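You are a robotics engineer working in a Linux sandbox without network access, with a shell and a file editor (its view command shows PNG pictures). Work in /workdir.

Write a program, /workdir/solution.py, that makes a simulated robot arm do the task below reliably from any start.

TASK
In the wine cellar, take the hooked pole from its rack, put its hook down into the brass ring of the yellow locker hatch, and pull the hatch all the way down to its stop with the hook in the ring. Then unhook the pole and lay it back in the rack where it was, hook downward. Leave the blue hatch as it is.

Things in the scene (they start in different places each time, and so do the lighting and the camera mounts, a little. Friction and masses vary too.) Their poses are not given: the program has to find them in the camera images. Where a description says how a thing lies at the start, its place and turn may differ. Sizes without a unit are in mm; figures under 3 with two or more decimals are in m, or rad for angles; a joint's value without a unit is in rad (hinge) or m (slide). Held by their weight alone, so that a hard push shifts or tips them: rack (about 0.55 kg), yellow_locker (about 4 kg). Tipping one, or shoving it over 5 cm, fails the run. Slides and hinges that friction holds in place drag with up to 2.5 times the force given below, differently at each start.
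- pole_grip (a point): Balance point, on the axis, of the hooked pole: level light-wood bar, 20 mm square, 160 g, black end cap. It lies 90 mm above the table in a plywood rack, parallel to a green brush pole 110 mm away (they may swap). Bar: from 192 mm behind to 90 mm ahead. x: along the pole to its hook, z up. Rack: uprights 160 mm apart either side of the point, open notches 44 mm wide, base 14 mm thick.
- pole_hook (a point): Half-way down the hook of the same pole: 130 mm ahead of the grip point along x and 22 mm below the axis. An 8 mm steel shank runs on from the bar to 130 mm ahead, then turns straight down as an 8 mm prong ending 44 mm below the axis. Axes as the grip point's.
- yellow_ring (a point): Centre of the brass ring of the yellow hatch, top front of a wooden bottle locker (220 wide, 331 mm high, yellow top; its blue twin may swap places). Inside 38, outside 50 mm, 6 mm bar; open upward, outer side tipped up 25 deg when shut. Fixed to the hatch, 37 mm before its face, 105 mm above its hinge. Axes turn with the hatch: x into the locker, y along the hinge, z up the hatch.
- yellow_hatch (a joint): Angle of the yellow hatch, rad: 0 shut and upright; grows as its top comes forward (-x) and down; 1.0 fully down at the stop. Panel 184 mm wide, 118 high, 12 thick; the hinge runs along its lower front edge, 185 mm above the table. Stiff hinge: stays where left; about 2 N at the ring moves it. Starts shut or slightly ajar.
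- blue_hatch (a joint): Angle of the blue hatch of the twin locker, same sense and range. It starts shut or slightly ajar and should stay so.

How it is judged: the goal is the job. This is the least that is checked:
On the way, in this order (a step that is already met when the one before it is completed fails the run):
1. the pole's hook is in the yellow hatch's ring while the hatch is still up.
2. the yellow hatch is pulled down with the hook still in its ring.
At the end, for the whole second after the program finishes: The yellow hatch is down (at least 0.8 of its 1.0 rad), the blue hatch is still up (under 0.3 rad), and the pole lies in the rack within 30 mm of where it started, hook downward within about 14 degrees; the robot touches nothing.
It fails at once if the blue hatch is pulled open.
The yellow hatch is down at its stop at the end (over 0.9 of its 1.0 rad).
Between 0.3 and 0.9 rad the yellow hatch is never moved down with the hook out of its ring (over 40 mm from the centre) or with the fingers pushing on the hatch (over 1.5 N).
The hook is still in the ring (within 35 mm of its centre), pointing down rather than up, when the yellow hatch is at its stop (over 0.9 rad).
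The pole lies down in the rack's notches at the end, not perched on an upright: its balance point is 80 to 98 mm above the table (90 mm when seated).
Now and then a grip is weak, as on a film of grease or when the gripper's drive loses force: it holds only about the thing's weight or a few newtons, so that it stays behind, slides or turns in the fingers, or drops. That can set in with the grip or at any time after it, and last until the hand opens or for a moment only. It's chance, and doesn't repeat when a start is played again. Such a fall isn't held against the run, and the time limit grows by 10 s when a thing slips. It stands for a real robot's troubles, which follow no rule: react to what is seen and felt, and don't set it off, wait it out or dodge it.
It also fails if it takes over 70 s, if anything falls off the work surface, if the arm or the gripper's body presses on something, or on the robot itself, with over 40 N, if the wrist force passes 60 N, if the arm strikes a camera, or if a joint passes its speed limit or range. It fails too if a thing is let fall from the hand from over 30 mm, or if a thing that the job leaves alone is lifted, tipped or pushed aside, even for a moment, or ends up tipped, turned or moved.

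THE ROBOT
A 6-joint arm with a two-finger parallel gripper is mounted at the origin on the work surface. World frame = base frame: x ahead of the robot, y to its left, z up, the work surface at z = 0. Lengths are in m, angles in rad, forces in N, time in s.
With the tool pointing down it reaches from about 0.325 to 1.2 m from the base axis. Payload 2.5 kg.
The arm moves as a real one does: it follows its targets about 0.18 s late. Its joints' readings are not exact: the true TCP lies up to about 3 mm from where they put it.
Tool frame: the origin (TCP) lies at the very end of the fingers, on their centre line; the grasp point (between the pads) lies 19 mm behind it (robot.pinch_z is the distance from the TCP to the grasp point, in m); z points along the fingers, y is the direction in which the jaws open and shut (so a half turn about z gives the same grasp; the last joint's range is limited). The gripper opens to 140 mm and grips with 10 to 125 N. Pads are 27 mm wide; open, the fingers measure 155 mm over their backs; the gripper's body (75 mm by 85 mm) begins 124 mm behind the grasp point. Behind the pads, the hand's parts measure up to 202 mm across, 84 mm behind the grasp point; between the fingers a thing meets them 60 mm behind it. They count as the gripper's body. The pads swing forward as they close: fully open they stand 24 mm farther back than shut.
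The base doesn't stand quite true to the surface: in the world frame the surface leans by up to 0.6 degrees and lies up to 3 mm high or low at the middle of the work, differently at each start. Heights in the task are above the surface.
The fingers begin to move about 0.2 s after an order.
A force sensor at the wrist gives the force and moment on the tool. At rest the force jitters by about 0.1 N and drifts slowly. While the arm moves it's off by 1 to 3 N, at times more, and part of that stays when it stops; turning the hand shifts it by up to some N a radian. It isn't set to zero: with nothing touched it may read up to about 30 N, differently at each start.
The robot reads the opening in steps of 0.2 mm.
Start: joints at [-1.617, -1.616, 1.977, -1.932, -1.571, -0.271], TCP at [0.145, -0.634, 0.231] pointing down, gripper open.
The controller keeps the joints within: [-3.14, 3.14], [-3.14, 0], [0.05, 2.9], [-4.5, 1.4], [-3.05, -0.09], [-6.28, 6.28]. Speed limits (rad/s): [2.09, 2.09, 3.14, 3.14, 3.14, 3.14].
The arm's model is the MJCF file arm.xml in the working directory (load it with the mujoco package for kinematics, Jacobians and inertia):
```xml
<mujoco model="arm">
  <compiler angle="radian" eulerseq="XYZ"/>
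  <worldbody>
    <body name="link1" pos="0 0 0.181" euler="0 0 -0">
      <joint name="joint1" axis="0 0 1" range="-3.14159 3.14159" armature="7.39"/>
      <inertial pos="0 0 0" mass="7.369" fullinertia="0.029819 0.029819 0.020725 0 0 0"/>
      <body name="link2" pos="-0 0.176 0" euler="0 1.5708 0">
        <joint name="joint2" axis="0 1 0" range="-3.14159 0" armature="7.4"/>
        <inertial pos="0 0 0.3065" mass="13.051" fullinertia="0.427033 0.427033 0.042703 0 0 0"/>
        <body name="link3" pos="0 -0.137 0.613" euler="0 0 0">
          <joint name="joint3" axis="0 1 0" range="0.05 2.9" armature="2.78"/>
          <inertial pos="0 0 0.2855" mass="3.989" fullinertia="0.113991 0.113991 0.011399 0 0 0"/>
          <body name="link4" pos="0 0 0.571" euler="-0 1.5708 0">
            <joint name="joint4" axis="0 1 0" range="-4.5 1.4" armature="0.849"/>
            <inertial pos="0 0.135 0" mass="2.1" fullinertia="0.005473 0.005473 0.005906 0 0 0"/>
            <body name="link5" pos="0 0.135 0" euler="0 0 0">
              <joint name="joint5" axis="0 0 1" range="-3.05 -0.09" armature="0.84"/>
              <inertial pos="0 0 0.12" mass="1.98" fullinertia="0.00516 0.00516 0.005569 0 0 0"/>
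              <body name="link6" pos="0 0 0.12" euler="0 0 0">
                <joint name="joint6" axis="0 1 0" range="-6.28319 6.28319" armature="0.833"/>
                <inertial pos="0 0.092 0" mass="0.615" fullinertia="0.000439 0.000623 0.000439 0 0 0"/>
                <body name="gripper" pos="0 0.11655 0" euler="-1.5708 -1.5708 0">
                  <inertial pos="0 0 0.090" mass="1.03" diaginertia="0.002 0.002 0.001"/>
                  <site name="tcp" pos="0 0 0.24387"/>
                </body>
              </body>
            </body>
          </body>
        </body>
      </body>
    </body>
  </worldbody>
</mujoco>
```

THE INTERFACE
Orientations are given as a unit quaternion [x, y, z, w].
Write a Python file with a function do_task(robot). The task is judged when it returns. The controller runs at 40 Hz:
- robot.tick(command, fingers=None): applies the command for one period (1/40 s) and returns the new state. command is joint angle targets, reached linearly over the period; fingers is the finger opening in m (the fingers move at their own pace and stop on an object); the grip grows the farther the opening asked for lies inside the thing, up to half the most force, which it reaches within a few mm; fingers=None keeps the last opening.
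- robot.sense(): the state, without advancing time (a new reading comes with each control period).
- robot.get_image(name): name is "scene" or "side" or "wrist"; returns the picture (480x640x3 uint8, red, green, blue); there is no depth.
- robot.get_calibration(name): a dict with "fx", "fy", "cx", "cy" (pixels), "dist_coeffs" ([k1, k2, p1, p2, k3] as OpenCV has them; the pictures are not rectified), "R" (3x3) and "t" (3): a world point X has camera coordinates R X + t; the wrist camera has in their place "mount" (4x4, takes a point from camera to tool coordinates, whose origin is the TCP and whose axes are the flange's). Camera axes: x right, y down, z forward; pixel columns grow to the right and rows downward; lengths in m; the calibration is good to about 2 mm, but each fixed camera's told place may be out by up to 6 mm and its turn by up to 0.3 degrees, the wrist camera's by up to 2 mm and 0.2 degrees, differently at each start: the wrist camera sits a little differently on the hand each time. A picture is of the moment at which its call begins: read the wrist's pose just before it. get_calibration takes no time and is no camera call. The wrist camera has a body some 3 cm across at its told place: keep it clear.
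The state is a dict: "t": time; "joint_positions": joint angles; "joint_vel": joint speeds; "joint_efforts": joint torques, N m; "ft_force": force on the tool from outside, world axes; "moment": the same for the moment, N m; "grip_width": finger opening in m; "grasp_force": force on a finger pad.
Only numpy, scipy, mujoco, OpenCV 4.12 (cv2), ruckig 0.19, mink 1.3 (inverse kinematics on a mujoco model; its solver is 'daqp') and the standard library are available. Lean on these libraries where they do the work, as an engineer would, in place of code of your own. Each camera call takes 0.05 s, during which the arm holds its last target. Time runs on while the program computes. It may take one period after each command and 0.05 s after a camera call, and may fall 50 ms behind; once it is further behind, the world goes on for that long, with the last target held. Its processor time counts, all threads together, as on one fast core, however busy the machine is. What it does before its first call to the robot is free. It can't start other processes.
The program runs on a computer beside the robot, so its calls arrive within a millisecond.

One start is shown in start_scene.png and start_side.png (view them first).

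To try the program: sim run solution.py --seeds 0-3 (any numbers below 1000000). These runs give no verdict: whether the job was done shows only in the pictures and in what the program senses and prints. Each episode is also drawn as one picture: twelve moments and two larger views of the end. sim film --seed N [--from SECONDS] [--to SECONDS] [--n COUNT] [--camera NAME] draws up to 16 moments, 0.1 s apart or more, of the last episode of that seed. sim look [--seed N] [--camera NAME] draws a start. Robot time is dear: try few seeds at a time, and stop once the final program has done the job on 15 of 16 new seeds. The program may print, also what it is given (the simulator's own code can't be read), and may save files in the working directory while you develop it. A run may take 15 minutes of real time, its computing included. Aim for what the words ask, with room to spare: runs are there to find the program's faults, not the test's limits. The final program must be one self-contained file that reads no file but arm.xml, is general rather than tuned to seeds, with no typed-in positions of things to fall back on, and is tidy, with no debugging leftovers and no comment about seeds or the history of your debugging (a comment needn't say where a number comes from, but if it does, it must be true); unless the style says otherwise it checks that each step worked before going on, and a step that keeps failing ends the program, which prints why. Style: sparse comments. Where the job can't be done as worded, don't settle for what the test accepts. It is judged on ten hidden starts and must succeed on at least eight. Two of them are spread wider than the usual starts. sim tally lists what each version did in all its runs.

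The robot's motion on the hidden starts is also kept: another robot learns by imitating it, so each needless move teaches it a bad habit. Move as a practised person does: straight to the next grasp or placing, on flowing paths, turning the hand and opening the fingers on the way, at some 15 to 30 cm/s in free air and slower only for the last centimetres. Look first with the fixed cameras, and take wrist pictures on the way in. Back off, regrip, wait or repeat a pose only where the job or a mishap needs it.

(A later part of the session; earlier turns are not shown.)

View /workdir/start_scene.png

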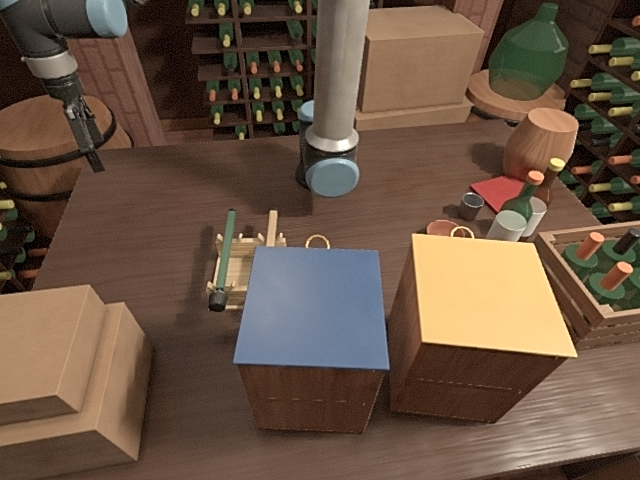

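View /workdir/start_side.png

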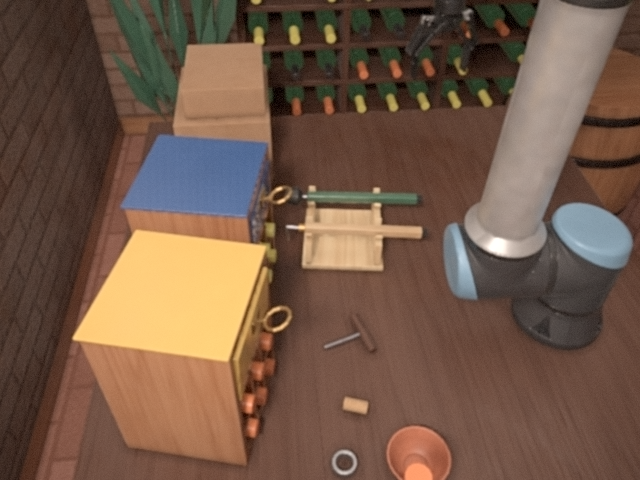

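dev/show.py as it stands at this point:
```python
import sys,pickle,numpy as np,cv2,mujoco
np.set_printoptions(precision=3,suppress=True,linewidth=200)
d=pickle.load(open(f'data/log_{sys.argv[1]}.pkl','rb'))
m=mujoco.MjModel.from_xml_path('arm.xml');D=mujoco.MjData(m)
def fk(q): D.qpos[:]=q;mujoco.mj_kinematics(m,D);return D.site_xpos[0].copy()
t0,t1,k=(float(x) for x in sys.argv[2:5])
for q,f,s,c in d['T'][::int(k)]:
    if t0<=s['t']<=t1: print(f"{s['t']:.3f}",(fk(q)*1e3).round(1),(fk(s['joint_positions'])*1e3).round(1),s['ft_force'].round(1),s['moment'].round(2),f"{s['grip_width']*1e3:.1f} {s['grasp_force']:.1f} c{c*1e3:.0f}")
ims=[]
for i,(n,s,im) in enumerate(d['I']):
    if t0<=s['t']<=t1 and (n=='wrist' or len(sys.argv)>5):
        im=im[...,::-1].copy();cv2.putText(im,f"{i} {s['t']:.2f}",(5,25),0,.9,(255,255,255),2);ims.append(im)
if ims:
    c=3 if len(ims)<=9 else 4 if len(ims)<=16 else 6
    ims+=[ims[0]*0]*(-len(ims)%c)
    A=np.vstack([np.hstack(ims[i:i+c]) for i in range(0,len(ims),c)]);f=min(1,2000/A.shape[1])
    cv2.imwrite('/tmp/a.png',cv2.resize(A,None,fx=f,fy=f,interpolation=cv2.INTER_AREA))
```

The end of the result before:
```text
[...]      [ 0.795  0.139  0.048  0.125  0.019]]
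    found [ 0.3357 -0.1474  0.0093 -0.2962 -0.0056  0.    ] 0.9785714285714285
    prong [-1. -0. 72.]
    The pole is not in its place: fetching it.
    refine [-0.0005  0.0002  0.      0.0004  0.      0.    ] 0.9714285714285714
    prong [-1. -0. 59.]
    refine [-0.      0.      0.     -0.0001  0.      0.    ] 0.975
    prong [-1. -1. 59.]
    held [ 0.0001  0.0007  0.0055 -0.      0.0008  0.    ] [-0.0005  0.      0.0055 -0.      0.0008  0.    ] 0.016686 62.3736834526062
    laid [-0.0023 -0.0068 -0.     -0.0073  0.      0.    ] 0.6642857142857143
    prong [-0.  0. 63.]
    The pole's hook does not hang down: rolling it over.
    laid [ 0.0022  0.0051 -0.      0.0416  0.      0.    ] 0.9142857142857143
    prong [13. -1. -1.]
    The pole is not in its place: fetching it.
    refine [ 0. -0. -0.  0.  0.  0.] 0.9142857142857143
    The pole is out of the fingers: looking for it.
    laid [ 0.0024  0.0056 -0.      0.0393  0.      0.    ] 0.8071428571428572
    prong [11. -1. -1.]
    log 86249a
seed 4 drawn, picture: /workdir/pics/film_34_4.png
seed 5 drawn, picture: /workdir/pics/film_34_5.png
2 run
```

```bash
cd /workdir; python dev/show.py 86249a 24 33 4 | cut -c1-120 | head -50;  sim film --seed 5 --from 24 --to 28 --n 12 --camera wrist
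```

View /workdir/pics/film_35_5.png

```text
24.042 [ 409.2 -442.3  159.1] [ 407.  -441.3  157.3] [  1.  -10.6  -1.8] [-0.71 -0.07  0.1 ] 44.9 0.0 c0
24.142 [ 414.7 -444.9  161.3] [ 408.4 -441.9  158.4] [  0.7 -10.9  -2.2] [-0.71 -0.04  0.1 ] 44.9 0.0 c0
24.242 [ 425.9 -450.2  165.7] [ 412.2 -443.7  160.1] [  0.3 -10.   -2.4] [-0.68 -0.01  0.09] 22.7 0.0 c0
24.342 [ 443.9 -458.5  172.3] [ 420.1 -447.4  163.3] [-0.2 -9.5 -2.1] [-0.63  0.04  0.1 ] 0.6 0.0 c0
24.442 [ 466.9 -469.3  180.1] [ 433.5 -453.9  168.5] [ 0.7 -9.4 -3.3] [-0.66  0.02  0.1 ] 0.0 0.0 c0
24.542 [ 490.  -480.1  186.4] [ 451.9 -462.8  175.1] [  0.4 -10.3  -2.5] [-0.7  -0.04  0.1 ] 0.0 0.0 c0
24.642 [ 508.2 -488.6  189.3] [ 472.8 -472.7  181.6] [  2.2 -10.4  -2.6] [-0.73 -0.15  0.09] 0.0 0.0 c0
24.742 [ 520.1 -494.1  188.1] [ 492.3 -481.9  186.1] [  2.3 -11.   -2.4] [-0.77 -0.22  0.09] 0.0 0.0 c0
24.842 [ 525.1 -496.5  183. ] [ 507.6 -488.9  187.3] [  2.5 -11.4  -1.5] [-0.78 -0.25  0.08] 0.0 0.0 c0
24.942 [ 525.8 -496.8  172.8] [ 517.5 -493.3  184.9] [  2.3 -11.   -0.9] [-0.76 -0.23  0.09] 0.0 0.0 c0
25.042 [ 525.8 -496.8  155.9] [ 522.4 -495.5  178. ] [  1.8 -10.6  -0.9] [-0.73 -0.19  0.08] 0.0 0.0 c0
25.142 [ 525.8 -496.8  137.6] [ 524.6 -496.5  165.8] [  1.7 -11.6  -0.6] [-0.74 -0.14  0.1 ] 0.0 0.0 c0
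25.242 [ 525.8 -496.7  125.3] [ 525.4 -496.8  150.3] [  1.2 -10.6  -1.9] [-0.72 -0.11  0.1 ] 0.0 0.0 c0
25.342 [ 525.8 -496.5  118.9] [ 525.7 -496.8  136.4] [  1.6 -10.5  -2.2] [-0.71 -0.13  0.08] 0.0 0.0 c0
25.442 [ 526.  -496.   114.9] [ 525.7 -496.5  126.4] [  1.5 -10.8  -2.4] [-0.71 -0.11  0.09] 0.0 0.0 c0
25.542 [ 526.8 -493.3  114.1] [ 525.9 -496.   119.8] [  0.9 -10.6  -2.3] [-0.75 -0.09  0.1 ] 0.0 0.0 c0
25.642 [ 528.2 -488.5  114.1] [ 526.4 -494.3  116.4] [  1.5 -10.8  -2.2] [-0.74 -0.1   0.09] 0.0 0.0 c1
25.742 [ 529.6 -483.7  114.1] [ 527.4 -491.1  115. ] [  1.  -10.7  -1.7] [-0.74 -0.1   0.1 ] 0.0 0.0 c0
25.842 [ 531.  -478.9  114.1] [ 528.6 -487.   114.4] [  1.1 -11.3  -1.3] [-0.92 -0.04  0.09] -0.0 0.3 c0
25.942 [ 532.4 -474.1  114.1] [ 530.  -482.5  114.3] [  0.9 -11.1  -1.4] [-0.85 -0.08  0.09] -0.0 0.2 c0
26.042 [ 533.8 -469.3  114.1] [ 531.4 -477.9  114.2] [  1.  -10.9  -1.1] [-0.84 -0.07  0.09] -0.0 0.2 c0
26.142 [ 535.2 -464.5  114.1] [ 532.8 -473.1  114.2] [  0.8 -10.8  -1.1] [-0.84 -0.06  0.09] -0.0 0.2 c0
26.242 [ 536.7 -459.8  114.1] [ 534.2 -468.3  114.2] [  1.1 -10.8  -1.6] [-0.93  0.    0.08] -0.0 0.3 c0
26.342 [ 538.1 -455.   114.2] [ 535.6 -463.6  114.2] [  1.3 -10.8  -1.1] [-0.87  0.    0.08] -0.0 0.3 c0
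26.442 [ 539.5 -450.2  114.4] [ 537.  -458.7  114.3] [  1.1 -10.8  -2.2] [-0.81  0.02  0.09] -0.0 0.2 c0
26.542 [ 540.9 -445.4  114.8] [ 538.4 -453.9  114.4] [  1.4 -10.6  -1.9] [-0.76 -0.03  0.09] -0.0 0.1 c0
26.642 [ 542.  -441.7  115.7] [ 539.8 -449.2  114.7] [  0.9 -10.9  -2.2] [-0.94  0.04  0.1 ] -0.0 0.3 c0
26.742 [ 542.1 -441.1  116.1] [ 541.  -445.1  115.2] [  1.2 -10.3  -1.9] [-0.65 -0.12  0.09] -0.0 0.0 c0
26.842 [ 542.1 -441.1  116.1] [ 541.7 -442.8  115.7] [  1.2 -10.2  -1.7] [-0.67 -0.11  0.1 ] -0.0 0.0 c0
26.942 [ 542.1 -441.1  116.1] [ 541.9 -441.8  115.9] [  1.2 -10.2  -1.9] [-0.68 -0.11  0.09] -0.0 0.0 c0
27.042 [ 542.1 -441.1  117.5] [ 542.  -441.4  116.1] [  1.3 -10.5  -2.1] [-0.72 -0.11  0.1 ] -0.0 0.0 c0
27.142 [ 541.8 -441.1  124.4] [ 542.  -441.2  117.1] [  1.5 -10.4  -2.3] [-0.71 -0.13  0.08] -0.0 0.0 c0
27.242 [ 539.9 -441.1  138.2] [ 541.7 -441.1  121.3] [  1.  -10.5  -2.6] [-0.73 -0.12  0.11] -0.0 0.0 c0
27.342 [ 533.5 -441.2  155.7] [ 540.4 -441.   130.7] [ 2.1 -9.8 -2.5] [-0.71 -0.19  0.09] -0.0 0.0 c0
27.442 [ 522.3 -441.2  168.9] [ 536.4 -441.2  144.3] [  2.  -10.2  -2. ] [-0.71 -0.21  0.08] -0.0 0.0 c0
27.542 [ 506.1 -441.2  176.7] [ 528.4 -441.5  158. ] [  2.  -10.6  -1.1] [-0.72 -0.23  0.09] -0.0 0.0 c0
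27.642 [ 483.6 -441.2  178.9] [ 515.7 -441.6  168.6] [  2.2 -10.5  -0.6] [-0.72 -0.24  0.09] -0.0 0.0 c0
27.742 [ 456.9 -441.2  175.1] [ 497.5 -441.8  174.6] [  2.1 -11.   -0.4] [-0.72 -0.23  0.09] -0.0 0.0 c1
27.842 [ 434.3 -441.2  168.7] [ 474.9 -442.   175.2] [  1.  -10.8  -1.7] [-0.73 -0.1   0.1 ] -0.0 0.0 c0
27.942 [ 418.7 -441.2  163. ] [ 452.3 -442.   171.9] [  1.1 -10.4  -1.3] [-0.72 -0.01  0.09] -0.0 0.0 c0
28.042 [ 409.8 -441.2  159.4] [ 433.5 -441.8  167.2] [ -0.5 -10.5  -0.8] [-0.71  0.05  0.11] -0.0 0.0 c0
28.142 [ 407.  -441.2  158.3] [ 420.3 -441.5  162.9] [  0.1 -10.4  -2. ] [-0.73  0.03  0.1 ] -0.0 0.0 c0
28.242 [ 406.8 -441.2  158.2] [ 412.7 -441.4  160.3] [  1.  -10.4  -2.3] [-0.73 -0.03  0.08] -0.0 0.0 c0
28.342 [ 406.8 -441.2  158.2] [ 409.2 -441.3  159. ] [  1.3 -10.5  -2. ] [-0.72 -0.07  0.08] -0.0 0.0 c1
28.442 [ 406.8 -441.2  158.2] [ 407.7 -441.2  158.5] [  1.3 -10.6  -1.7] [-0.71 -0.08  0.1 ] 9.9 0.0 c0
28.542 [ 406.8 -441.2  158.2] [ 407.1 -441.2  158.3] [  1.2 -10.4  -1.6] [-0.7  -0.09  0.1 ] 34.8 0.0 c0
28.642 [ 406.8 -441.2  158.2] [ 406.9 -441.2  158.2] [  1.1 -10.4  -1.6] [-0.69 -0.1   0.09] 44.9 0.0 c0
28.842 [ 407.3 -439.8  154.6] [ 406.9 -441.1  157.9] [  1.2 -10.7  -1.2] [-0.72 -0.09  0.09] 44.9 0.0 c1
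28.942 [ 408.5 -436.4  144.8] [ 407.2 -440.4  155.9] [  1.  -10.9  -1.3] [-0.74 -0.09  0.09] 44.9 0.0 c1
29.042 [ 410.  -432.3  129.1] [ 408.1 -438.4  149.6] [  1.  -10.8  -1.4] [-0.75 -0.09  0.1 ] 44.9 0.0 c0
picture: /workdir/pics/part_0_5.png
```

```text
The path /workdir/pics/film_35_5.png does not exist. Please provide a valid path.
```

```bash
cd /workdir; cat -n solution.py | sed -n 1,480p
```

```bash
cd /workdir; cat -n solution.py | sed -n 480,1000p
```

View /workdir/pics/part_0_5.png

```text
     1	"""Pull the yellow locker hatch down with the hooked pole, then lay the pole back in its rack.
     2	
     3	A pose is (x, y, z, yaw, pitch, roll). The hand's pose is that of the TCP, with z from the fingers
     4	toward the wrist and x toward the wrist camera, so that a hand pointing down has no pitch or roll.
     5	"""
     6	import cv2
     7	import mink
     8	import mujoco
     9	import numpy as np
    10	from scipy.interpolate import BSpline
    11	from scipy.ndimage import uniform_filter1d
    12	from scipy.optimize import least_squares
    13	from scipy.spatial.transform import Rotation
    14	
    15	cv2.setNumThreads(1)
    16	
    17	DT = 1 / 40
    18	UP = np.array([0.0, 0.0, 1.0, 0.0, 0.0, 0.0])
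    19	HAND_TO_TOOL = np.diag([1.0, -1.0, -1.0, 1.0])
    20	ARM_OFFSET, SHOULDER_HEIGHT, SHOULDER_RADIUS, LEAST_REACH = 0.174, 0.181, 0.085, 0.32
    21	OPEN, SHUT = 0.045, 0.0
    22	
    23	# Pole frame: origin at the balance point, x toward the hook, z up.
    24	WOOD_BACK, WOOD_FRONT, BAR_HALF = -0.178, 0.090, 0.010
    25	FERRULE_FRONT, FERRULE_RADIUS = 0.104, 0.009
    26	HOOK_X, PRONG_LENGTH, STEEL_RADIUS = 0.130, 0.044, 0.004
    27	RACK_HEIGHT, BRUSH_OFFSET = 0.090, 0.110
    28	GRIP_DEPTH = 0.025
    29	
    30	# Locker frame: origin on the table under the middle of its top, x into the locker.
    31	TOP_HALF, TOP_HEIGHT = 0.113, 0.331
    32	HINGE = np.array([-0.110, 0.0, 0.185])
    33	RING_CENTRE = np.array([-0.037, 0.0, 0.105])
    34	RING_RADIUS, RING_BAR_RADIUS, RING_TILT = 0.0215, 0.003, np.radians(25)
    35	HATCH_STOP = 1.0
    36	
    37	POLE_SEEN = 0.35
    38	
    39	
    40	class Failure(Exception):
    41	    """The job cannot go on."""
    42	
    43	
    44	class Slipped(Exception):
    45	    """The pole has moved in the fingers."""
    46	
    47	
    48	class Lost(Exception):
    49	    """The fingers hold nothing."""
    50	
    51	
    52	# ---------------------------------------------------------------- geometry
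    53	
    54	def frame(pose):
    55	    T = np.eye(4)
    56	    T[:3, :3] = Rotation.from_euler("ZYX", pose[3:6]).as_matrix()
    57	    T[:3, 3] = pose[:3]
    58	    return T
    59	
    60	
    61	def pose_of(T):
    62	    return np.r_[T[:3, 3], Rotation.from_matrix(T[:3, :3]).as_euler("ZYX")]
    63	
    64	
    65	def apply(T, points):
    66	    return np.asarray(points) @ T[:3, :3].T + T[:3, 3]
    67	
    68	
    69	def distance(a, b):
    70	    return np.linalg.norm(a[:3] - b[:3])
    71	
    72	
    73	def locker_frame(locker):
    74	    """A locker is (x, y, z, yaw, hatch angle)."""
    75	    return frame([*locker[:4], 0, 0])
    76	
    77	
    78	def hatch_frame(locker):
    79	    return locker_frame(locker) @ frame([*HINGE, 0, -locker[4], 0])
    80	
    81	
    82	def ring_frame(locker):
    83	    return hatch_frame(locker) @ frame([*RING_CENTRE, 0, RING_TILT, 0])
    84	
    85	
    86	def opened(locker, angle):
    87	    return np.r_[locker[:4], angle]
    88	
    89	
    90	def hooked_pole(locker, yaw, gap, lift):
    91	    """The level pole with its prong `gap` inside, and its shank `lift` above, the ring's outer bar."""
    92	    touch = RING_BAR_RADIUS + STEEL_RADIUS
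    93	    bar = apply(ring_frame(locker), [-RING_RADIUS, 0, 0])
    94	    bend = bar + locker_frame(locker)[:3, :3] @ [touch + gap, 0, touch + lift]
    95	    return np.r_[bend - HOOK_X * np.array([np.cos(yaw), np.sin(yaw), 0]), yaw, 0, 0]
    96	
    97	
    98	def backed_off(hand, length):
    99	    return hand + length * np.r_[frame(hand)[:3, 2], 0, 0, 0]
   100	
   101	
   102	def grip_pose(lean, depth=GRIP_DEPTH):
   103	    """The pole's pose in a hand that takes it by its balance point, leaning toward its tail."""
   104	    return pose_of(np.linalg.inv(frame([0, 0, 0, 0, -lean, 0]) @ frame(-depth * UP)))
   105	
   106	
   107	def hand_for(pole, held):
   108	    return pose_of(frame(pole) @ np.linalg.inv(frame(held)))
   109	
   110	
   111	# ---------------------------------------------------------------- vision
   112	
   113	class View:
   114	    """An undistorted picture and the camera that took it."""
   115	
   116	    def __init__(self, image, K, extrinsic):
   117	        self.image, self.K, self.extrinsic = image, K, extrinsic
   118	        self.P = K @ extrinsic[:3]
   119	        self.position = np.linalg.inv(extrinsic)[:3, 3]
   120	        self.visible = np.zeros(image.shape[:2], np.uint8)
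   121	        self.visible[3:-3, 3:-3] = 1
   122	
   123	    def relative_to(self, T):
   124	        return View(self.image, self.K, self.extrinsic @ T)
   125	
   126	    def project(self, points):
   127	        h = points @ self.P[:, :3].T + self.P[:, 3]
   128	        return h[..., :2] / np.maximum(h[..., 2:], 1e-3)
   129	
   130	    def hide_behind(self, pole):
   131	        """Mark what the held pole covers as not visible."""
   132	        for back, front, half in ((0, FERRULE_FRONT, BAR_HALF), (FERRULE_FRONT, HOOK_X + STEEL_RADIUS, STEEL_RADIUS)):
   133	            corners = [[x, y * (half + 0.001), half] for x, y in ((back, 1), (front + 0.002, 1), (front + 0.002, -1), (back, -1))]
   134	            cv2.fillConvexPoly(self.visible, np.round(self.project(apply(pole, corners))).astype(np.int32), 0)
   135	
   136	    def contains(self, pixels):
   137	        return cv2.remap(self.visible, pixels.astype(np.float32).reshape(-1, pixels.shape[-2], 2), None,
   138	                         cv2.INTER_NEAREST).reshape(pixels.shape[:-1])
   139	
   140	    def sample(self, pixels):
   141	        return cv2.remap(self.image, pixels.astype(np.float32), None, cv2.INTER_LINEAR,
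   142	                         borderMode=cv2.BORDER_REPLICATE)
   143	
   144	    def plan(self, centre, height, size, cell):
   145	        """The picture as a square map of the level plane at this height; columns run along x."""
   146	        corner = np.asarray(centre) - cell * (size - 1) / 2
   147	        to_world = np.array([[cell, 0, corner[0]], [0, cell, corner[1]], [0, 0, height], [0, 0, 1]])
   148	        return cv2.warpPerspective(self.image, self.P @ to_world, (size, size),
   149	                                   flags=cv2.INTER_LINEAR | cv2.WARP_INVERSE_MAP)
   150	
   151	
   152	class Camera:
   153	    def __init__(self, calibration):
   154	        self.calibration = c = calibration
   155	        self.K = np.array([[c["fx"], 0, c["cx"]], [0, c["fy"], c["cy"]], [0, 0, 1]])
   156	        self.maps = cv2.initUndistortRectifyMap(self.K, np.asarray(c["dist_coeffs"]), None, self.K,
   157	                                                (640, 480), cv2.CV_16SC2)
   158	
   159	    def view(self, picture, hand):
   160	        c = self.calibration
   161	        if "mount" in c:
   162	            extrinsic = np.linalg.inv(frame(hand) @ HAND_TO_TOOL @ np.asarray(c["mount"]))
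   163	        else:
   164	            extrinsic = np.vstack([np.c_[c["R"], c["t"]], [0, 0, 0, 1]])
   165	        image = cv2.remap(picture, *self.maps, cv2.INTER_LINEAR, borderMode=cv2.BORDER_REPLICATE)
   166	        return View(image.astype(np.float32), self.K, extrinsic)
   167	
   168	
   169	def search_plans(plans, centre, cell, yaws, score):
   170	    """Best (score, x, y, yaw) of a detector that works on maps turned so that the thing lies along x."""
   171	    size = plans[0].shape[0]
   172	    middle = (size - 1) / 2
   173	    best = (-np.inf,)
   174	    for yaw in yaws:
   175	        M = cv2.getRotationMatrix2D((middle, middle), np.degrees(yaw), 1)
   176	        _, value, _, where = cv2.minMaxLoc(score([cv2.warpAffine(p, M, (size, size)) for p in plans]))
   177	        if value > best[0]:
   178	            best = (value, *(centre + cell * (cv2.invertAffineTransform(M) @ [*where, 1] - middle)), yaw)
   179	    return best
   180	
   181	
   182	def shifted(image, dx, dy):
   183	    return np.roll(image, (-round(dy), -round(dx)), (0, 1))
   184	
   185	
   186	def fit_edges(views, outline, start, sigma, reaches, response):
   187	    """Adjust an outline's parameters until it lies on edges, sought within each of `reaches` pixels in turn.
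   188	
   189	    outline(x, view) gives points and their clockwise tangents; parameters with no sigma stay fixed.
   190	    Returns the parameters and, for each point, whether an edge lies on it.
   191	    """
   192	    x, sigma = np.array(start, float), np.asarray(sigma, float)
   193	    free = np.flatnonzero(sigma)
   194	    slopes = [np.stack([view.project(outline(x + 0.01 * nudge, view)[0]) - view.project(outline(x, view)[0])
   195	                        for nudge in np.diag(sigma)[free]], axis=-1) / 0.01 for view in views]
   196	    for reach in reaches:
   197	        steps = np.arange(-reach - 2.0, reach + 3)
   198	        rows, offsets, seen = [], [], []
   199	        for view, slope in zip(views, slopes):
   200	            points, tangents = outline(x, view)
   201	            pixels = view.project(points)
   202	            normal = (view.project(points + 1e-3 * tangents) - pixels)[:, ::-1] * [1, -1]
   203	            normal /= np.linalg.norm(normal, axis=1, keepdims=True) + 1e-9
   204	            strength = response(view.sample(pixels[:, None] + steps[:, None] * normal[:, None]))
   205	            k = 2 + np.argmax(strength[:, 2:-2] * (1 - 0.3 * (steps[2:-2] / reach) ** 2), axis=1)
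   206	            a, b, c = (strength[np.arange(len(k)), k + d] for d in (-1, 0, 1))
   207	            offsets.append(steps[k] + np.clip(0.5 * (c - a) / np.maximum(2 * b - a - c, 1e-6), -0.5, 0.5))
   208	            seen.append(np.clip(b, 0, 1) * view.contains(pixels))
   209	            rows.append(np.einsum("ni,nij->nj", normal, slope))
   210	        J, offsets, seen = np.vstack(rows), np.concatenate(offsets), np.concatenate(seen)
   211	        drift, step = (x - start)[free] / sigma[free], np.zeros(len(free))
   212	        for scale in np.geomspace(reach, max(0.8, reach / 6), 6):
   213	            weighted = J.T * seen / (1 + ((offsets - J @ step) / scale) ** 2) ** 2
   214	            step = np.linalg.solve(weighted @ J + np.eye(len(free)), weighted @ offsets - drift)
   215	        x[free] += step * sigma[free]
   216	    return x, (np.abs(offsets - J @ step) < 1.2) & (seen > 0.5)
   217	
   218	
   219	def colour_edge(profiles):
   220	    return np.linalg.norm(np.gradient(profiles, axis=1), axis=2) / 12
   221	
   222	
   223	def bright_inside(profiles):
   224	    slope = np.gradient(profiles, axis=1).mean(axis=2)
   225	    return np.maximum(-slope, 0.3 * slope) / 8
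   226	
   227	
   228	def top_outline(locker, view):
   229	    s = np.linspace(-0.9, 0.9, 16)
   230	    side = np.c_[np.ones_like(s), s]
   231	    xy = TOP_HALF * np.vstack([side, -side, side[:, ::-1] * [-1, 1], side[:, ::-1] * [1, -1]])
   232	    tangents = np.repeat([[0, -1, 0], [0, 1, 0], [1, 0, 0], [-1, 0, 0]], len(s), axis=0)
   233	    T = locker_frame(locker)
   234	    return apply(T, np.c_[xy, np.full(len(xy), TOP_HEIGHT)]), tangents @ T[:3, :3].T
   235	
   236	
   237	def ring_circle(locker):
   238	    T, a = ring_frame(locker), np.linspace(0, 2 * np.pi, 32, endpoint=False)
   239	    return apply(T, RING_RADIUS * np.c_[np.cos(a), np.sin(a), 0 * a]), np.c_[-np.sin(a), np.cos(a), 0 * a] @ T[:3, :3].T
   240	
   241	
   242	def pole_outline(pose, view):
   243	    """The bar's two sides, its back end and its front end; a seventh parameter thins the bar."""
   244	    T = frame(pose)
   245	    eye = (view.position - T[:3, 3]) @ T[:3, :3]
   246	    ex, ey, ez = np.eye(3)
   247	    corners = (BAR_HALF - np.sum(pose[6:])) * np.array([ey + ez, ey - ez, -ey - ez, ez - ey])
   248	    bearing = np.cross(corners, eye)[:, 0] / (eye[1:] @ eye[1:] - corners @ eye)
   249	    along = np.linspace(WOOD_BACK + 0.006, WOOD_FRONT - 0.004, 60)[:, None] * ex
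   250	    facing = ez * np.sign(eye[2]) if abs(eye[2]) > abs(eye[1]) else ey * np.sign(eye[1])
   251	    across = np.cross(facing, ex)
   252	    end = BAR_HALF * facing + np.linspace(-0.7, 0.7, 10)[:, None] * BAR_HALF * across
   253	    parts = [(along + corners[np.argmax(bearing)], ex), (along + corners[np.argmin(bearing)], -ex),
   254	             (end + WOOD_BACK * ex, across), (end + WOOD_FRONT * ex, -across)]
   255	    tangents = np.vstack([np.broadcast_to(t, p.shape) for p, t in parts])
   256	    return apply(T, np.vstack([p for p, _ in parts])), tangents @ T[:3, :3].T
   257	
   258	
   259	def grid(half, step):
   260	    x, y = np.meshgrid(*[step * np.arange(-round(half / step), round(half / step) + 1)] * 2)
   261	    return np.c_[x.ravel(), y.ravel(), np.zeros(x.size)]
   262	
   263	
   264	def ring_evidence(view, locker, shifts):
   265	    """How much of a brass hoop there is at the ring's place, for each of the given shifts of it."""
   266	    circle, tangents = ring_circle(locker)
   267	    pixels = view.project(circle)
   268	    normal = (view.project(circle + 1e-3 * tangents) - pixels)[:, ::-1] * [1, -1]
   269	    normal /= np.linalg.norm(normal, axis=1, keepdims=True)
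   270	    normal *= 1.0 + 1.3 * RING_BAR_RADIUS * view.K[0, 0] / np.linalg.norm(circle[0] - view.position)
   271	    centres = view.project(circle + shifts[:, None])
   272	    on, out, inside = (view.sample(centres + k * normal) for k in (0, 1, -1))
   273	    contrast = np.sqrt(np.maximum(((on - out) * (on - inside)).sum(axis=-1), 0))
   274	    brassy = np.clip(on @ np.float32([-0.35, 1, -0.65]) / 10, 0, 1)
   275	    visible = view.contains(centres)
   276	    return (contrast / (contrast + 25) * brassy * visible).sum(axis=1) / np.maximum(visible.sum(axis=1), 12)
   277	
   278	
   279	def find_locker(views, colour):
   280	    """A locker from the fixed cameras: its coloured top gives the place, its ring the front and the hatch."""
   281	    centre, cell, size = np.array([0.7, 0.0]), 0.008, 170
   282	    tint = np.float32({"yellow": [0, 1, -1], "blue": [-1.5, 0, 1.5]}[colour])
   283	    tinted = sum(np.clip(v.plan(centre, TOP_HEIGHT, size, cell) @ tint - 30, 0, 50) for v in views) / (50 * len(views))
   284	    side = round(2 * TOP_HALF / cell) | 1
   285	
   286	    def square(maps):
   287	        return 2 * cv2.blur(maps[0], (side - 2, side - 2)) - cv2.blur(maps[0], (side + 6, side + 6))
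   288	
   289	    value, x, y, yaw = search_plans([tinted], centre, cell, np.radians(np.arange(-45, 45, 4)), square)
   290	    if value < 0.25:
   291	        raise Failure(f"the {colour} locker is not to be seen")
   292	    fits = [fit_edges([v], top_outline, [x, y, 0, yaw], [0.01, 0.01, 0.004, 0.05], (9, 5, 3, 2), colour_edge)
   293	            for v in views]
   294	    choices = [np.array([0, 0, 0, turn, angle]) for turn in (-np.pi / 2, 0, np.pi / 2)
   295	               for angle in np.arange(0, 0.22, 0.015) if np.cos(yaw + turn - np.arctan2(y, x)) > 0.3]
   296	    shifts = grid(0.003, 0.0015)
   297	    doubt = 2e4 * (shifts ** 2).sum(axis=1)
   298	    front = max(choices, key=lambda choice: sum(
   299	        (ring_evidence(v, np.r_[top, 0] + choice, shifts) - doubt).max() for v, (top, _) in zip(views, fits)))
   300	    top = np.average([top for top, _ in fits], axis=0, weights=[on.mean() ** 2 + 1e-3 for _, on in fits])
   301	    return np.r_[top, 0] + front
   302	
   303	
   304	def find_ring(view, locker, place_sigma, angle_sigma):
   305	    """The locker corrected from a wrist picture of its ring, or None if the ring is not there."""
   306	    def weigh(shifts, angles):
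   307	        evidence = np.array([ring_evidence(view, opened(locker, angle), shifts) for angle in angles])
   308	        doubt = ((angles - locker[4])[:, None] / angle_sigma) ** 2 + (shifts ** 2).sum(axis=1) / place_sigma ** 2
   309	        return evidence - 0.008 * doubt
   310	
   311	    def around(angle, half, step):
   312	        return np.unique(np.clip(angle + step * np.arange(-(half // step), half // step + 1), 0, HATCH_STOP + 0.06))
   313	
   314	    shifts, angles = grid(3.5 * place_sigma, 0.002), around(locker[4], 3 * angle_sigma, 0.04)
   315	    i, j = np.unravel_index(np.argmax(weigh(shifts, angles)), (len(angles), len(shifts)))
   316	    shifts, angles = shifts[j] + grid(0.003, 0.001), around(angles[i], angle_sigma / 2, 0.015)
   317	    scores = weigh(shifts, angles)
   318	    if scores.max() < 0.25:
   319	        return None
   320	    weights = np.exp((scores - scores.max()) / 0.03)
   321	    weights /= weights.sum()
   322	    return np.r_[locker[:3] + weights.sum(axis=0) @ shifts, locker[3], weights.sum(axis=1) @ angles]
   323	
   324	
   325	def lightness(plan):
   326	    red, green = plan[..., 0], plan[..., 1]
   327	    return np.log(np.minimum(red, 1.3 * green) + 20) - 2 * np.clip(green / (red + 1) - 0.95, 0, 1)
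   328	
   329	
   330	def light_stripe(light):
   331	    """For each cell of a 5 mm map, how well the pole's wood would fit if it began there and ran along x."""
   332	    piece, spot = cv2.blur(light, (7, 3)), cv2.blur(light, (3, 3))
   333	    ridge = np.clip(piece - np.maximum(shifted(piece, 0, 5), shifted(piece, 0, -5)), -0.1, 0.4)
   334	    end = np.clip(shifted(spot, 2, 0) - shifted(spot, -2, 0), -0.1, 0.6)
   335	    tail = np.minimum(shifted(cv2.blur(ridge, (13, 1)), 10, 0), end)
   336	    return cv2.dilate(tail + shifted(cv2.blur(ridge, (49, 1)), 28, 0), np.ones((2, 2)))
   337	
   338	
   339	def pole_from_tail(x, y, z, yaw, pitch=0.0):
   340	    return np.r_[apply(frame([x, y, z, yaw, pitch, 0]), [-WOOD_BACK, 0, 0]), yaw, pitch, 0]
   341	
   342	
   343	def find_racked_pole(views):
   344	    """The pole from the fixed cameras: a light stripe with a dark end beside a green stripe."""
   345	    centre, cell, size = np.array([0.45, -0.15]), 0.005, 210
   346	    plans = [v.plan(centre, RACK_HEIGHT + BAR_HALF / 2, size, cell) for v in views]
   347	    green = sum(np.clip((p[..., 1] - p[..., 0]) / (p[..., 1] + 20), 0, 0.1) for p in plans) / 0.1
   348	
   349	    def beside_brush(maps):
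   350	        brush = cv2.blur(maps[-1], (41, 3))
   351	        brush = shifted(brush - np.maximum(shifted(brush, 0, 7), shifted(brush, 0, -7)), 24, 0)
   352	        apart = BRUSH_OFFSET / cell
   353	        return sum(map(light_stripe, maps[:-1])) + np.maximum(shifted(brush, 0, apart), shifted(brush, 0, -apart))
   354	
   355	    yaws = np.radians(np.arange(-78, 80, 3))
   356	    value, x, y, yaw = search_plans([*map(lightness, plans), green], centre, cell, yaws, beside_brush)
   357	    print('pole score', value)
   358	    if value < 0.6:
   359	        raise Failure("the pole is not to be seen in its rack")
   360	    return fit_edges(views, pole_outline, pole_from_tail(x, y, RACK_HEIGHT, yaw), [0.005, 0.005, 0, 0.03, 0, 0],
   361	                     (4, 2), bright_inside)[0]
   362	
   363	
   364	def find_fallen_pole(wrist, views, first_views, hand):
   365	    """Roughly where a light stripe has appeared below the hand since the first pictures."""
   366	    centre, cell, size = hand[:2], 0.005, 170
   367	    found = []
   368	    for height in (BAR_HALF, 0.05, RACK_HEIGHT, 0.125):
   369	        def light(view):
   370	            return lightness(view.plan(centre, height + BAR_HALF / 2, size, cell))
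   371	
   372	        plans = [light(wrist), *(light(now) - light(first) for now, first in zip(views, first_views))]
   373	        value, x, y, yaw = search_plans(plans, centre, cell, hand[3] + np.radians(np.arange(-80, 81, 4)),
   374	                                        lambda maps: sum(map(light_stripe, maps)))
   375	        found.append((value, x, y, height, yaw))
   376	    print('fallen', np.round(found, 3))
   377	    if max(found)[0] < 0.5:
   378	        raise Failure("the pole fell and is not to be seen lying anywhere")
   379	    return pole_from_tail(*max(found)[1:])
   380	
   381	
   382	def warmth(colours):
   383	    """Near zero for steel, high for brass."""
   384	    return np.log((colours[..., 0] + 10) / (colours[..., 2] + 10))
   385	
   386	
   387	def ferrule_offset(view, pole):
   388	    """How far ahead of its expected place the steel shank meets the brass ferrule; 0 if that is not seen."""
   389	    ahead, y = np.meshgrid(np.arange(-0.032, 0.032, 0.0005), np.linspace(-0.002, 0.002, 5))
   390	    points = np.dstack([FERRULE_FRONT + ahead, y, np.full_like(y, 0.8 * FERRULE_RADIUS)])
   391	    profile = warmth(view.sample(view.project(apply(frame(pole), points))).mean(axis=0))
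   392	    ramp = np.linspace(1, 0.5, 16) / 12
   393	    step = np.correlate(profile, np.r_[ramp[::-1], -ramp], "valid")
   394	    return ahead[0, 16 + np.argmax(step)] if step.max() > 0.08 else 0.0
   395	
   396	
   397	def fit_pole(views, pole, height_sigma=0.0, pitch_sigma=0.0):
   398	    """A lying pole's pose corrected from wrist pictures, and the share of its outline that is seen there."""
   399	    sigma = [0.006, 0.006, height_sigma, 0.03, pitch_sigma, 0, 0.002]
   400	    pose, _ = fit_edges(views, pole_outline, [*pole, 0.0005], sigma, (16, 8, 4), bright_inside)
   401	    pose[:3] += ferrule_offset(views[-1], pose) * frame(pose)[:3, 0]
   402	    pose, on = fit_edges(views, pole_outline, pose, sigma, (6, 3, 2), bright_inside)
   403	    return pose[:6], on.mean()
   404	
   405	
   406	def prong_turn(view, pole):
   407	    """Quarter turns of the prong from hanging down, in a wrist picture: 1 left, -1 right, 2 up, else 0."""
   408	    ex, ey, ez = np.eye(3)
   409	    scores = {}
   410	    for turn, out, across, nearest, play in ((1, ey, ex, 0.012, 6), (-1, -ey, ex, 0.012, 6), (2, ez, ey, 0.038, 2)):
   411	        points = ((HOOK_X + 0.001) * ex + np.linspace(nearest, PRONG_LENGTH - 0.001, 12)[:, None, None] * out
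   412	                  + 0.001 * np.arange(-play - 7, play + 8)[:, None] * across)
   413	        patch = view.sample(view.project(apply(frame(pole), points)))
   414	        steel = cv2.blur(patch[..., 2] - 0.6 * patch[..., 0], (3, 1))
   415	        ridge = steel[:, 7:-7] - np.maximum(steel[:, :-14], steel[:, 14:])
   416	        scores[turn] = np.percentile(ridge, 25, axis=0).max()
   417	    print('prong', np.round(list(scores.values())))
   418	    turn = max(scores, key=scores.get)
   419	    return turn if scores[turn] > 12 else 0
   420	
   421	
   422	class GripGauge:
   423	    """Follows the two ends of the pole's brass ferrule in wrist pictures given in the hand's frame.
   424	
   425	    Their place shows how far the pole has slid, and their spacing how far its nose has risen or sunk.
   426	    """
   427	
   428	    MARKS = np.array([[FERRULE_FRONT, 0, FERRULE_RADIUS], [WOOD_FRONT, 0, BAR_HALF]])
   429	    HALF_WIDTHS, HALF_LENGTH = (6, 15), 7
   430	
   431	    def __init__(self, view, held):
   432	        self.held = held
   433	        pixels = view.project(apply(frame(held), self.MARKS))
   434	        self.column, rows = round(pixels[0, 0]), np.round(pixels[:, 1]).astype(int)
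   435	        self.offsets, self.spacing = pixels[:, 1] - rows, rows[1] - rows[0]
   436	        self.templates = [p[r - self.HALF_LENGTH:r + self.HALF_LENGTH + 1] for p, r in zip(self.profiles(view), rows)]
   437	
   438	    def profiles(self, view):
   439	        for half in self.HALF_WIDTHS:
   440	            yield np.gradient(warmth(view.image[:260, self.column - half:self.column + half + 1].mean(axis=1)))
   441	
   442	    def measure(self, view):
   443	        """The pole's pose in the hand, or None if the ferrule is not to be seen."""
   444	        matches = []
   445	        for profile, template in zip(self.profiles(view), self.templates):
   446	            windows = np.lib.stride_tricks.sliding_window_view(profile, len(template))
   447	            power = template @ template
   448	            matches.append(windows @ template / np.sqrt(power * ((windows ** 2).sum(axis=1) + 0.1 * power)))
   449	        inner = np.arange(1, len(matches[0]) - 1)
   450	        growth = (inner - inner[:, None]) / self.spacing
   451	        both = np.where((growth > 0.7) & (growth < 1.35), matches[0][inner, None] + matches[1][inner], 0)
   452	        self.q=both.max()
   453	        if both.max() < 1.1:
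   454	            return None
   455	        rows = self.offsets + self.HALF_LENGTH
   456	        for i, k in enumerate(inner[list(np.unravel_index(np.argmax(both), both.shape))]):
   457	            a, b, c = matches[i][k - 1:k + 2]
   458	            rows[i] += k + np.clip(0.5 * (c - a) / max(2 * b - a - c, 1e-6), -0.5, 0.5)
   459	
   460	        def moved(change):
   461	            return self.held + [change[0], 0, 0, 0, change[1], 0]
   462	
   463	        return moved(least_squares(lambda change: view.project(apply(frame(moved(change)), self.MARKS))[:, 1] - rows,
   464	                                   [0, 0], method="lm", x_scale=[0.001, 0.02], xtol=1e-3).x)
   465	
   466	
   467	# ---------------------------------------------------------------- paths
   468	
   469	HAND_BALLS = np.array(
   470	    [[0, side * y, z, r] for side in (-1, 1)
   471	     for y, z, r in ((0.022, 0.015, 0.016), (0.025, 0.05, 0.018), (0.04, 0.085, 0.022), (0.045, 0.125, 0.024))]
   472	    + [[0, 0, z, 0.047] for z in (0.165, 0.2, 0.24)] + [[0, 0, 0.3, 0.058], [0, 0, 0.36, 0.06], [0.081, 0, 0.225, 0.022]])
   473	POLE_BALLS = np.array([[x, 0, 0, 0.013] for x in np.linspace(-0.18, 0.09, 10)]
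   474	                      + [[HOOK_X, 0, -z, STEEL_RADIUS] for z in (0, PRONG_LENGTH / 2, PRONG_LENGTH)])
   475	
   476	
   477	def body_balls(held=None):
   478	    if held is None:
   479	        return HAND_BALLS
   480	    return np.vstack([HAND_BALLS, np.c_[apply(frame(held), POLE_BALLS[:, :3]), POLE_BALLS[:, 3]]])
```

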